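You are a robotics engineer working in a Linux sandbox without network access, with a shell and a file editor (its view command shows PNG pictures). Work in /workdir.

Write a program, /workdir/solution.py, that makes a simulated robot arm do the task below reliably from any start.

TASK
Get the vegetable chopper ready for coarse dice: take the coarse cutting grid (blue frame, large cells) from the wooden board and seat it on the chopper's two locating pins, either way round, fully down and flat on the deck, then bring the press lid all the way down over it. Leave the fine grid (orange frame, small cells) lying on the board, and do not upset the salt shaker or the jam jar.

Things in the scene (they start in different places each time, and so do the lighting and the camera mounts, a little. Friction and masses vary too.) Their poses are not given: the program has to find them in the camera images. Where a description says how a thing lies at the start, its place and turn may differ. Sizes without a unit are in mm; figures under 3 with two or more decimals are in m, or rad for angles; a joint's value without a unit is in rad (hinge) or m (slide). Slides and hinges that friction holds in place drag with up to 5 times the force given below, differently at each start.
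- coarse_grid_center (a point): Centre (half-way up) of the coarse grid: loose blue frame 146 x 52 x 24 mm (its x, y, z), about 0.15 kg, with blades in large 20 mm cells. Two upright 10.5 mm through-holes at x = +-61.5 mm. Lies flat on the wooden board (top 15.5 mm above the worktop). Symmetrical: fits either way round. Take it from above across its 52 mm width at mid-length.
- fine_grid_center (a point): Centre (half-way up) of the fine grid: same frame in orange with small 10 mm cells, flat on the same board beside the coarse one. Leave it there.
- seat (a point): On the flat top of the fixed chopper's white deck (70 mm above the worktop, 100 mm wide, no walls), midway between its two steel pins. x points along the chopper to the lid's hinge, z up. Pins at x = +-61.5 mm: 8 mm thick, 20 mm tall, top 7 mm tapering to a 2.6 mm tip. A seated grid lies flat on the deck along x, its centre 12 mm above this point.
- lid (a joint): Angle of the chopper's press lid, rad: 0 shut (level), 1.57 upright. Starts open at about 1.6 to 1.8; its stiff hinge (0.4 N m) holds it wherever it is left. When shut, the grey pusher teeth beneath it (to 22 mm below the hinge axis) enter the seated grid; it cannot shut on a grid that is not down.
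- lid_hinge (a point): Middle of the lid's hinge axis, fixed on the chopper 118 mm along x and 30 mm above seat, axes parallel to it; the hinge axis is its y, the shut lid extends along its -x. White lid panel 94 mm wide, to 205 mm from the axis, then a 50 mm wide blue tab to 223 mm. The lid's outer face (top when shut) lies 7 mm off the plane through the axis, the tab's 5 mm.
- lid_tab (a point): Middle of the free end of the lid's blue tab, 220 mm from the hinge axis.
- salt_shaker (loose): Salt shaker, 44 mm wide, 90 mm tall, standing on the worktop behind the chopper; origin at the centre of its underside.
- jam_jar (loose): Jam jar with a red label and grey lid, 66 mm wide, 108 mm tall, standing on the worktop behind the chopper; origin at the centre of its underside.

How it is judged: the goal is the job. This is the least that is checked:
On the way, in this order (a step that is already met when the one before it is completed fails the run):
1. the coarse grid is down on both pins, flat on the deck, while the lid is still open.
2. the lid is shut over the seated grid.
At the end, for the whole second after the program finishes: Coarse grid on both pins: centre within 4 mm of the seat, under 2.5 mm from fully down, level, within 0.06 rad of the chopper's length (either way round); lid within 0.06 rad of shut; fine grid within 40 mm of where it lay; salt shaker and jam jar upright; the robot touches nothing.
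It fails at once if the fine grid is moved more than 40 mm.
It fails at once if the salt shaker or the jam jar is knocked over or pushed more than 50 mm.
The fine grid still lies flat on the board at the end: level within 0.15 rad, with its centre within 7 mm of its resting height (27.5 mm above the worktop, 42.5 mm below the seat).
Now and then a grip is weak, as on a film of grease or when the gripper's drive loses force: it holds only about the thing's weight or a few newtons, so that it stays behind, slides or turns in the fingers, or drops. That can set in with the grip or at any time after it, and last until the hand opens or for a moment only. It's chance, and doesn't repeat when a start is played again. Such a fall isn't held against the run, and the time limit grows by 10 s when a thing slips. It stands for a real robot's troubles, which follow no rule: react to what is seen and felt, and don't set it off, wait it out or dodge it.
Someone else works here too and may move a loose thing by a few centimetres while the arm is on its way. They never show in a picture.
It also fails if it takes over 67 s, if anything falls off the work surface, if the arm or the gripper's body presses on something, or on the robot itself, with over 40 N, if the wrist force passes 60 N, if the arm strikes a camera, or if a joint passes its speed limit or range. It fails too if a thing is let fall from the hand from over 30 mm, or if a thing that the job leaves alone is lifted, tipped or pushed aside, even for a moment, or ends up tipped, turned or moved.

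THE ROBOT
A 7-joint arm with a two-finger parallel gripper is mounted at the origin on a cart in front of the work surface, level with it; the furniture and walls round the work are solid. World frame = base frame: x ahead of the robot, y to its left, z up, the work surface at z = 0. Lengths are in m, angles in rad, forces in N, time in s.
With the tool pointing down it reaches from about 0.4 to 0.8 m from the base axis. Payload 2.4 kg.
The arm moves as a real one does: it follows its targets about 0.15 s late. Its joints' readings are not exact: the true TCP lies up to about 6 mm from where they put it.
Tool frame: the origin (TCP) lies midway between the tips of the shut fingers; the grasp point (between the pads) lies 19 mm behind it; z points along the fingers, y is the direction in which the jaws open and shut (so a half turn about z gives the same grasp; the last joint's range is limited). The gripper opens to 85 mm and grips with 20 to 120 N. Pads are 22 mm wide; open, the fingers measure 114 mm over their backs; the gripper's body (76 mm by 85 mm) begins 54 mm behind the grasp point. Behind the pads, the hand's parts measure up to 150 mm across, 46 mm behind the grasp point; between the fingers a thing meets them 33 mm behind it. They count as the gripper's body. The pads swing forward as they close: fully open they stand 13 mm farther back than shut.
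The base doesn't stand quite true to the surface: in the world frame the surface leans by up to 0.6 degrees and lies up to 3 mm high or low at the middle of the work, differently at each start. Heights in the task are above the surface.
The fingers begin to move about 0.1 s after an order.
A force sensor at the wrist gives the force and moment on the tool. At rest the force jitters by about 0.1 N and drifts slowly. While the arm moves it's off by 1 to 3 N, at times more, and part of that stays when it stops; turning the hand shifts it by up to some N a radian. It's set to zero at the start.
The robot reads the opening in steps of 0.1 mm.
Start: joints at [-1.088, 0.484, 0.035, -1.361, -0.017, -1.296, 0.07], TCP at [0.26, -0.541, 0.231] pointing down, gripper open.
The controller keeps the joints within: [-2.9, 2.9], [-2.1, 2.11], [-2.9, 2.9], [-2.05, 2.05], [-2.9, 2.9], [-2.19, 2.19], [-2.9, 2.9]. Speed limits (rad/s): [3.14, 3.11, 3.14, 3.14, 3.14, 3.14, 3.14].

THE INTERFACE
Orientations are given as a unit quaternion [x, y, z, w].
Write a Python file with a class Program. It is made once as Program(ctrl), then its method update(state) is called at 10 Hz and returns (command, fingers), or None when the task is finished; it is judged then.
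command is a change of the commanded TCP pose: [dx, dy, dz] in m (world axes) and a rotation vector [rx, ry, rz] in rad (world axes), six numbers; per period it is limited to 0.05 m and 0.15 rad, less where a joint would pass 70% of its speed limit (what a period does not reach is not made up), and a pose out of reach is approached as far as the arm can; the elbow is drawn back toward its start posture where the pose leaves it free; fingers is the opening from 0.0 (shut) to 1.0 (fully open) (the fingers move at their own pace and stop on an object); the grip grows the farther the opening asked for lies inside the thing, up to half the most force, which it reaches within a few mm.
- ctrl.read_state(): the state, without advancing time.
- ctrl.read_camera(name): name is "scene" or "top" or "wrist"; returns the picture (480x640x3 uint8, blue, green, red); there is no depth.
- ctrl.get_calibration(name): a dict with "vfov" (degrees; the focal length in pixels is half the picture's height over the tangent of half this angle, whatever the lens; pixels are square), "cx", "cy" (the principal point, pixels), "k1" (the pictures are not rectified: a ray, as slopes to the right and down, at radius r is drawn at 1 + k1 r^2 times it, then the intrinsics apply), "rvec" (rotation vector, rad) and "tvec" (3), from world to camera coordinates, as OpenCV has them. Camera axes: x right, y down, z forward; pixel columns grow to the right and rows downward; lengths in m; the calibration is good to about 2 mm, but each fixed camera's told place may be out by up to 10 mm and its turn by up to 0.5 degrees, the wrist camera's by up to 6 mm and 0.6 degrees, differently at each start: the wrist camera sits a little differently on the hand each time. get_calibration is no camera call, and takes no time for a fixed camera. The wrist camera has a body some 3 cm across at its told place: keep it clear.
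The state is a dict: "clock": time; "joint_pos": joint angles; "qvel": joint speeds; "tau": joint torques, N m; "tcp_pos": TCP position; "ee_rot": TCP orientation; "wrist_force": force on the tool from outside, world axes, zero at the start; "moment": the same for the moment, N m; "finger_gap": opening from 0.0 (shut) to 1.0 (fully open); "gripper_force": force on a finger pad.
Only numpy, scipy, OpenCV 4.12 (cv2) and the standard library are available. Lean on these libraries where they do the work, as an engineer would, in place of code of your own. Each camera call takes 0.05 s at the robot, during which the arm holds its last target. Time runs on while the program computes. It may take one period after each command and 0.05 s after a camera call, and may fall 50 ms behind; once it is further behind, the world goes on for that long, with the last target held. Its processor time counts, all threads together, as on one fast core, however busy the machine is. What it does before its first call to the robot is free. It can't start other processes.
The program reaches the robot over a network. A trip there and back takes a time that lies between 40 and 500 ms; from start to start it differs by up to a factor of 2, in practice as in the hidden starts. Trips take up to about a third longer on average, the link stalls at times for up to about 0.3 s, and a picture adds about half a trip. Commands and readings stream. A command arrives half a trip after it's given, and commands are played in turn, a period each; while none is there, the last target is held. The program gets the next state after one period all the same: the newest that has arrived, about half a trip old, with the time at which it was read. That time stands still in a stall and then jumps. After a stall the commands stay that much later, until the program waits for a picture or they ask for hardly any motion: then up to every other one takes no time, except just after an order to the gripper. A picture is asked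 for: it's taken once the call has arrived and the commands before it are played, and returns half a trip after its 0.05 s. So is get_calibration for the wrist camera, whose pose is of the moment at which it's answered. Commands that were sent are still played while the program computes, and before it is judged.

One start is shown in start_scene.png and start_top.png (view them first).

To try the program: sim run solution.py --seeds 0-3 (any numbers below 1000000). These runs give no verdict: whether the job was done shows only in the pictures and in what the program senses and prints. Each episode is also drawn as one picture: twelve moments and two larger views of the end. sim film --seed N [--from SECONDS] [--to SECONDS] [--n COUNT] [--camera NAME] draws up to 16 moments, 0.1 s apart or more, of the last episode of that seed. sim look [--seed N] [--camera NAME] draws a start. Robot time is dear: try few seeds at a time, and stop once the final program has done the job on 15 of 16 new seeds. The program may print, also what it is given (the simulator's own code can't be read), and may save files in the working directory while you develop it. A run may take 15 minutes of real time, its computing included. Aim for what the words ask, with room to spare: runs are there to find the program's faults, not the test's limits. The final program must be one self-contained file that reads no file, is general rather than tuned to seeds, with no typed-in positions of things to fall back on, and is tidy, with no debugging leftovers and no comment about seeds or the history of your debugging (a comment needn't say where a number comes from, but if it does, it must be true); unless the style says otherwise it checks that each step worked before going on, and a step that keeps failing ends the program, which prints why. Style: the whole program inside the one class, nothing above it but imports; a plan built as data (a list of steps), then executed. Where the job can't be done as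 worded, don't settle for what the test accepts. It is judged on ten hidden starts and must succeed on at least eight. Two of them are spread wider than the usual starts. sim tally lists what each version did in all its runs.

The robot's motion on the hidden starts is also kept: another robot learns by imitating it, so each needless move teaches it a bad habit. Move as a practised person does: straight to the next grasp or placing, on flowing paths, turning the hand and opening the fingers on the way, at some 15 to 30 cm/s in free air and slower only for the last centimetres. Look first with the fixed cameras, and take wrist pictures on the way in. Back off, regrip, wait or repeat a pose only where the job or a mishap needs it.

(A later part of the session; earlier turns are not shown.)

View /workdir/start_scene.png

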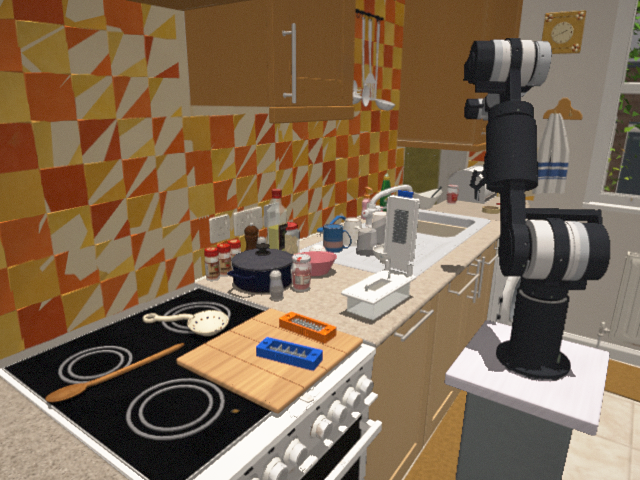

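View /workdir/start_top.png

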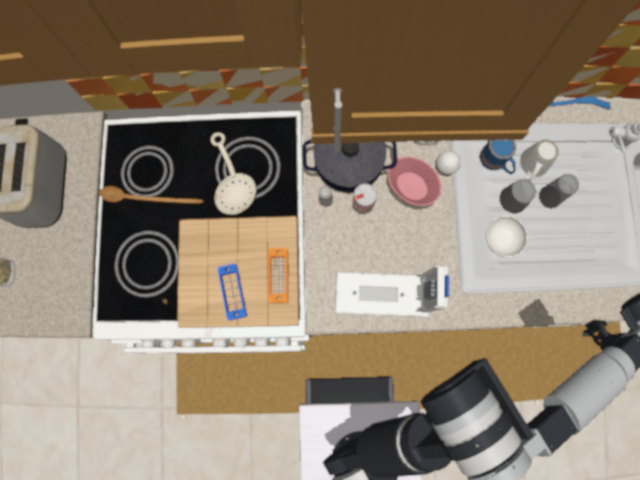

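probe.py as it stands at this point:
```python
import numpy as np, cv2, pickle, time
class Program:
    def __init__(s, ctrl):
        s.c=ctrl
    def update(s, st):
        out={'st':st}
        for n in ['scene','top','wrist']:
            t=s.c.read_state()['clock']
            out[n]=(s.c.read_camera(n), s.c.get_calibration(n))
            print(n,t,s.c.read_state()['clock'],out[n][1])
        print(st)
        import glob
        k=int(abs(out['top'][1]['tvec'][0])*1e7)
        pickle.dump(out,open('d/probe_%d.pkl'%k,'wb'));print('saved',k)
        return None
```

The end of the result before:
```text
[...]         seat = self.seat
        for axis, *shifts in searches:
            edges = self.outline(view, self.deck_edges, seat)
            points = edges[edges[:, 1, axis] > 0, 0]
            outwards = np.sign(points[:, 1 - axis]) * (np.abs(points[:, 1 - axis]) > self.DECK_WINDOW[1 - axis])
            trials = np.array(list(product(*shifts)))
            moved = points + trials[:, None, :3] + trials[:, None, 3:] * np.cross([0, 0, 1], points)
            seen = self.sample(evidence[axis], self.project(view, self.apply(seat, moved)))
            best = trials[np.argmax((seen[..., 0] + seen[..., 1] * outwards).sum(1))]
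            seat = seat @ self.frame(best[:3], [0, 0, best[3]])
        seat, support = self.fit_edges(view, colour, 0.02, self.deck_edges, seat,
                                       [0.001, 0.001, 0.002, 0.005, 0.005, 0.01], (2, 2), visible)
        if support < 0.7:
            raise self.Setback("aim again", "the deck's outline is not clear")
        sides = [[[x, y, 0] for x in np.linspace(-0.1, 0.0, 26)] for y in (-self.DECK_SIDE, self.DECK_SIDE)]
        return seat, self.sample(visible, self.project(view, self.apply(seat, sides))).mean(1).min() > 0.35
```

```bash
cd /workdir; python3 - <<'E'
import numpy as np
from scipy.spatial.transform import Rotation as R
from scipy.optimize import least_squares
def fk(q):
    r=R.identity();F=[]
    for a,s,x in zip('zyzyzyz',(1,1,1,-1,1,-1,1),q):r=r*R.from_euler(a,s*x);F.append(r.as_matrix())
    return np.array([0,0,.2676])+F[1]@[0,.0764,.4399]+F[3]@[0,-.0644,.4066]+F[5]@[0,-.0463,.3143],F[6]
for z in(0,.017,.07,.11):
  o=[]
  for j3 in(-.4,0.035,.4):
    Q=lambda x:[0,x[0],j3,-2.05,x[1],x[2],0]
    s=least_squares(lambda x:np.r_[fk(Q(x))[0][2]-z,fk(Q(x))[1][:2,2]],[.3,0,-.8]);o.append(np.hypot(*fk(Q(s.x))[0][:2]))
  print(z,np.round(o,3))
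E
```

```text
0 [0.4   0.443 0.477]
0.017 [0.399 0.44  0.474]
0.07 [0.392 0.429 0.46 ]
0.11 [0.381 0.416 0.445]
```

```bash
cd /workdir; cat > probe.py <<'E'
import numpy as np
class Program:
    def __init__(s,c):s.n=0
    def update(s,st):
        if not s.n:s.p=st['tcp_pos'].copy();s.g=np.r_[s.p[:2]*.405/np.hypot(*s.p[:2]),.07];s.d=(s.g-s.p)/15
        s.n+=1
        if s.n>16 and s.n%3==0:print(round(st['clock'],1),((st['tcp_pos']-s.g)*1000).round(1),st['joint_pos'].round(3),st['ee_rot'].round(3))
        if s.n>55:return None
        return np.r_[s.d*(s.n<=15),0,0,0],1.
E
sim run probe.py --seeds 0
```

```text
seed 0: ran (6.87 s)
  peaks (forces smoothed over 0.04 s; joint_speed as a share of its limit): {'wrist_N': 1.22, 'joint_speed': 0.32}
  printed:
    1.7 [ 5.6 -7.8  8.3] [-0.883  0.347 -0.183 -2.034  0.096 -0.766 -0.003] [ 0.847 -0.531  0.002 -0.002]
    1.9 [ 1.6 -0.9  1.2] [-0.814  0.367 -0.26  -2.044  0.138 -0.744 -0.038] [ 0.847 -0.531  0.001  0.   ]
    2.3 [-0.1 -0.4  0.3] [-0.813  0.369 -0.263 -2.045  0.14  -0.743 -0.04 ] [ 0.847 -0.532  0.     0.   ]
    2.6 [-0.  -0.1  0.1] [-0.812  0.37  -0.264 -2.045  0.14  -0.743 -0.04 ] [ 0.847 -0.532  0.    -0.   ]
    2.9 [-0.  -0.1  0. ] [-0.812  0.37  -0.264 -2.045  0.14  -0.743 -0.04 ] [ 0.847 -0.532 -0.    -0.   ]
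    3.2 [-0. -0.  0.] [-0.812  0.37  -0.264 -2.045  0.14  -0.743 -0.04 ] [ 0.847 -0.532 -0.    -0.   ]
    3.4 [-0. -0.  0.] [-0.812  0.37  -0.264 -2.046  0.14  -0.743 -0.04 ] [ 0.847 -0.532 -0.    -0.   ]
    3.8 [-0. -0.  0.] [-0.812  0.37  -0.264 -2.046  0.14  -0.743 -0.04 ] [ 0.847 -0.532 -0.    -0.   ]
    4.1 [-0. -0.  0.] [-0.812  0.37  -0.264 -2.046  0.14  -0.743 -0.04 ] [ 0.847 -0.532 -0.    -0.   ]
    4.4 [-0. -0.  0.] [-0.812  0.37  -0.264 -2.046  0.14  -0.743 -0.04 ] [ 0.847 -0.532 -0.    -0.   ]
    4.7 [-0. -0.  0.] [-0.812  0.37  -0.264 -2.046  0.14  -0.743 -0.04 ] [ 0.847 -0.532 -0.    -0.   ]
    5.0 [-0. -0.  0.] [-0.812  0.37  -0.264 -2.046  0.14  -0.743 -0.04 ] [ 0.847 -0.532 -0.    -0.   ]
    5.2 [-0. -0.  0.] [-0.812  0.37  -0.264 -2.046  0.14  -0.743 -0.04 ] [ 0.847 -0.532 -0.    -0.   ]
seed 0 drawn, picture: /workdir/pics/film_39_0.png
1 run
```

```bash
cd /workdir; md5sum solution.py; sim run solution.py --seeds 2000-2007
```

```text
9795a80d4fcaab91c5d10912395e079a  solution.py
seed 2000: ran (21.43 s, 1.33 s of it while the program computed)
  peaks (forces smoothed over 0.04 s; joint_speed as a share of its limit): {'wrist_N': 19.16, 'joint_speed': 0.19}; upsets: ['coarse_grid was moved 18 mm at 3.8 s']
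  printed:
    The coarse grid is seated and the lid is shut.
seed 2001: ran (20.87 s, 0.65 s of it while the program computed)
  peaks (forces smoothed over 0.04 s; joint_speed as a share of its limit): {'wrist_N': 28.28, 'joint_speed': 0.51}
  printed:
    The coarse grid is seated and the lid is shut.
seed 2002: ran (20.93 s, 0.57 s of it while the program computed)
  peaks (forces smoothed over 0.04 s; joint_speed as a share of its limit): {'wrist_N': 13.4, 'joint_speed': 0.37}
  printed:
    The coarse grid is seated and the lid is shut.
seed 2003: ran (19.62 s, 0.61 s of it while the program computed)
  peaks (forces smoothed over 0.04 s; joint_speed as a share of its limit): {'wrist_N': 24.67, 'joint_speed': 0.55}
  printed:
    The coarse grid is seated and the lid is shut.
seed 2004: ran (20.04 s, 0.57 s of it while the program computed)
  peaks (forces smoothed over 0.04 s; joint_speed as a share of its limit): {'wrist_N': 14.69, 'joint_speed': 0.2}; upsets: ['coarse_grid was moved 35 mm at 4.0 s']
  printed:
    The coarse grid is seated and the lid is shut.
seed 2005: ran (20.33 s, 0.6 s of it while the program computed)
  peaks (forces smoothed over 0.04 s; joint_speed as a share of its limit): {'wrist_N': 24.56, 'joint_speed': 0.49}; upsets: ['coarse_grid was moved 27 mm at 4.2 s']
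  printed:
    The coarse grid is seated and the lid is shut.
seed 2006: ran (21.58 s, 0.67 s of it while the program computed)
  peaks (forces smoothed over 0.04 s; joint_speed as a share of its limit): {'wrist_N': 20.08, 'joint_speed': 0.51}; upsets: ['coarse_grid was moved 24 mm at 4.0 s']
  printed:
    9.6 s, sight_seat: too little of the deck was seen to tell its height; aim again.
    The coarse grid is seated and the lid is shut.
seed 2007: ran (20.47 s, 0.66 s of it while the program computed)
  peaks (forces smoothed over 0.04 s; joint_speed as a share of its limit): {'wrist_N': 18.97, 'joint_speed': 0.23}; upsets: ['coarse_grid was moved 34 mm at 3.9 s']
  printed:
    The coarse grid is seated and the lid is shut.
seed 2000 drawn, picture: /workdir/pics/film_47_2000.png
seed 2001 drawn, picture: /workdir/pics/film_47_2001.png
seed 2002 drawn, picture: /workdir/pics/film_47_2002.png
seed 2003 drawn, picture: /workdir/pics/film_47_2003.png
seed 2004 drawn, picture: /workdir/pics/film_47_2004.png
seed 2005 drawn, picture: /workdir/pics/film_47_2005.png
seed 2006 drawn, picture: /workdir/pics/film_47_2006.png
seed 2007 drawn, picture: /workdir/pics/film_47_2007.png
8 run
```

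```bash
cd /workdir; sim run solution.py --seeds 2008-2015 | grep -v drawn; python3 - <<'E'
import cv2,glob,numpy as np
o=[]
for s in range(2000,2016):
    im=cv2.imread(glob.glob(f'pics/film_*_{s}.png')[0])
    a=cv2.resize(im[70:190,70:230],None,fx=1.5,fy=1.5,interpolation=cv2.INTER_CUBIC);b=cv2.resize(im[520:640,970:1130],None,fx=1.5,fy=1.5,interpolation=cv2.INTER_CUBIC)
    c=cv2.resize(im[675:],(480,180),interpolation=cv2.INTER_AREA);t=np.vstack([np.hstack([a,b]),c]);cv2.putText(t,str(s),(5,20),0,.7,(255,255,255),2);o.append(t)
cv2.imwrite('a.png',np.vstack([np.hstack(o[i:i+4]) for i in range(0,16,4)]))
E
```

View /workdir/a.png

```text
seed 2008: ran (20.99 s, 0.56 s of it while the program computed)
  peaks (forces smoothed over 0.04 s; joint_speed as a share of its limit): {'wrist_N': 25.54, 'joint_speed': 0.39}
  printed:
    The coarse grid is seated and the lid is shut.
seed 2009: ran (24.94 s, 0.72 s of it while the program computed)
  peaks (forces smoothed over 0.04 s; joint_speed as a share of its limit): {'wrist_N': 24.49, 'joint_speed': 0.19}; upsets: ['coarse_grid was moved 31 mm at 4.0 s']
  printed:
    5.2 s, sight_grid: the fine grid lies where a finger has to go; make room.
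    The coarse grid is seated and the lid is shut.
seed 2010: ran (22.08 s, 1.18 s of it while the program computed)
  peaks (forces smoothed over 0.04 s; joint_speed as a share of its limit): {'wrist_N': 20.56, 'joint_speed': 0.48}
  printed:
    9.7 s, sight_seat: too little of the deck was seen to tell its height; aim again.
    The coarse grid is seated and the lid is shut.
seed 2011: ran (20.75 s, 0.58 s of it while the program computed)
  peaks (forces smoothed over 0.04 s; joint_speed as a share of its limit): {'wrist_N': 15.73, 'joint_speed': 0.2}; upsets: ['coarse_grid was moved 30 mm at 4.3 s']
  printed:
    The coarse grid is seated and the lid is shut.
seed 2012: ran (23.55 s, 0.7 s of it while the program computed)
  peaks (forces smoothed over 0.04 s; joint_speed as a share of its limit): {'wrist_N': 20.28, 'joint_speed': 0.2}
  printed:
    7.5 s, carry_grid: the grid slipped out of the fingers; fetch again.
    The coarse grid is seated and the lid is shut.
seed 2013: ran (20.93 s, 0.54 s of it while the program computed)
  peaks (forces smoothed over 0.04 s; joint_speed as a share of its limit): {'wrist_N': 16.3, 'joint_speed': 0.24}; upsets: ['coarse_grid was moved 24 mm at 4.2 s']
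  printed:
    The coarse grid is seated and the lid is shut.
seed 2014: ran (19.84 s, 0.57 s of it while the program computed)
  peaks (forces smoothed over 0.04 s; joint_speed as a share of its limit): {'wrist_N': 27.72, 'joint_speed': 0.47}; upsets: ['coarse_grid was moved 28 mm at 3.9 s']
  printed:
    The coarse grid is seated and the lid is shut.
seed 2015: ran (19.74 s, 0.55 s of it while the program computed)
  peaks (forces smoothed over 0.04 s; joint_speed as a share of its limit): {'wrist_N': 19.74, 'joint_speed': 0.24}; upsets: ['coarse_grid was moved 31 mm at 4.1 s']
  printed:
    The coarse grid is seated and the lid is shut.
8 run
```

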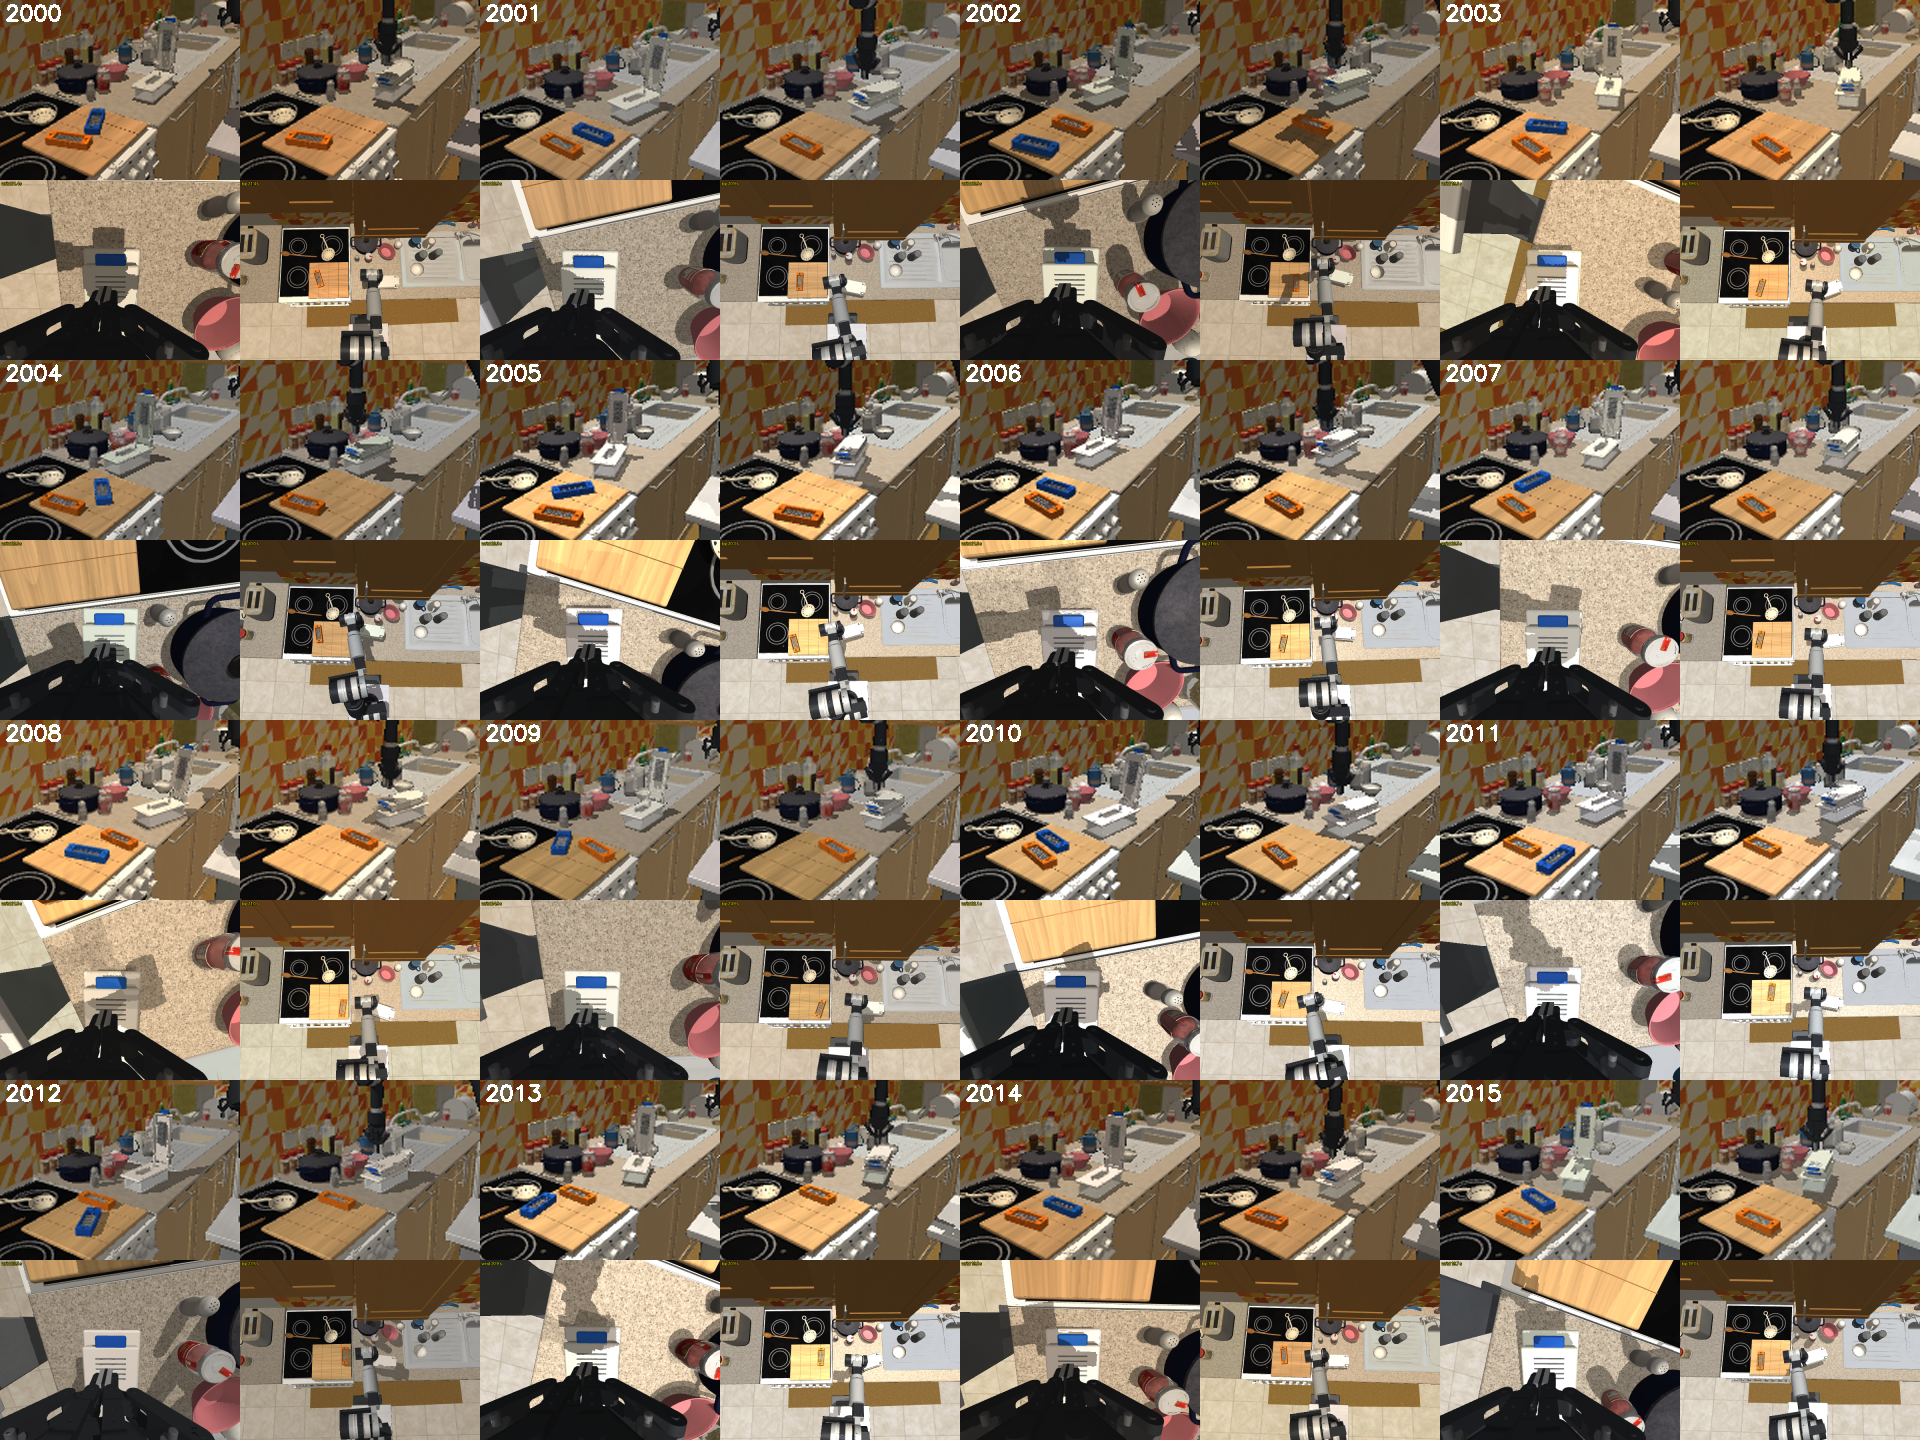

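```bash
cd /workdir; md5sum solution.py; grep -nE "seed|pickle|open\(|imwrite|print\(" solution.py; grep -nE "^[a-zA-Z#]" solution.py; sim tally
```

```text
9795a80d4fcaab91c5d10912395e079a  solution.py
100:                    print(f"Giving up at {step.__name__}: {reason}.")
102:                print(f"{self.state['clock']:.1f} s, {step.__name__}: {reason}; {remedy}.")
105:        print("The coarse grid is seated and the lid is shut.")
1:from collections import Counter
2:from itertools import combinations, product
4:import cv2
5:import numpy as np
6:from scipy.interpolate import BSpline
7:from scipy.optimize import least_squares
8:from scipy.spatial.transform import Rotation
11:class Program:
version 1, probe.py: 4 runs, on seeds 0-3; peak wrist force 0 N, highest fall 0 mm, largest shift of a thing to be left alone 0 mm
version 2, col.py: 3 runs, on seeds 0-2; peak wrist force 61 N, highest fall 0 mm, largest shift of a thing to be left alone 0 mm
version 3, dev.py: 3 runs, on seeds 0-2; peak wrist force 43 N, highest fall 0 mm, largest shift of a thing to be left alone 0 mm
version 4, dev.py: 6 runs, on seeds 3-8; peak wrist force 36 N, highest fall 0 mm, largest shift of a thing to be left alone 0 mm
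version 5, dev.py: 4 runs, on seeds 0-1,3-4; peak wrist force 28 N, highest fall 81 mm, largest shift of a thing to be left alone 0 mm
version 6, dev.py: 4 runs, on seeds 3,5,7-8; peak wrist force 28 N, highest fall 36 mm, largest shift of a thing to be left alone 0 mm
version 7, dev.py: 2 runs, on seeds 2,7; peak wrist force 43 N, highest fall 16 mm, largest shift of a thing to be left alone 0 mm
version 8, solution.py: 8 runs, on seeds 1000-1007; peak wrist force 60 N, highest fall 30 mm, largest shift of a thing to be left alone 3 mm
version 9, dev.py: 2 runs, on seeds 1001,1007; peak wrist force 62 N, highest fall 37 mm, largest shift of a thing to be left alone 3 mm
version 10, dev.py: 2 runs, on seeds 1001,1007; peak wrist force 25 N, highest fall 0 mm, largest shift of a thing to be left alone 0 mm
version 11, probe.py: 1 runs, on seeds 0; peak wrist force 1 N, highest fall 0 mm, largest shift of a thing to be left alone 0 mm
version 12, solution.py as it stands: 16 runs, on seeds 2000-2015; peak wrist force 28 N, highest fall 0 mm, largest shift of a thing to be left alone 0 mm
```

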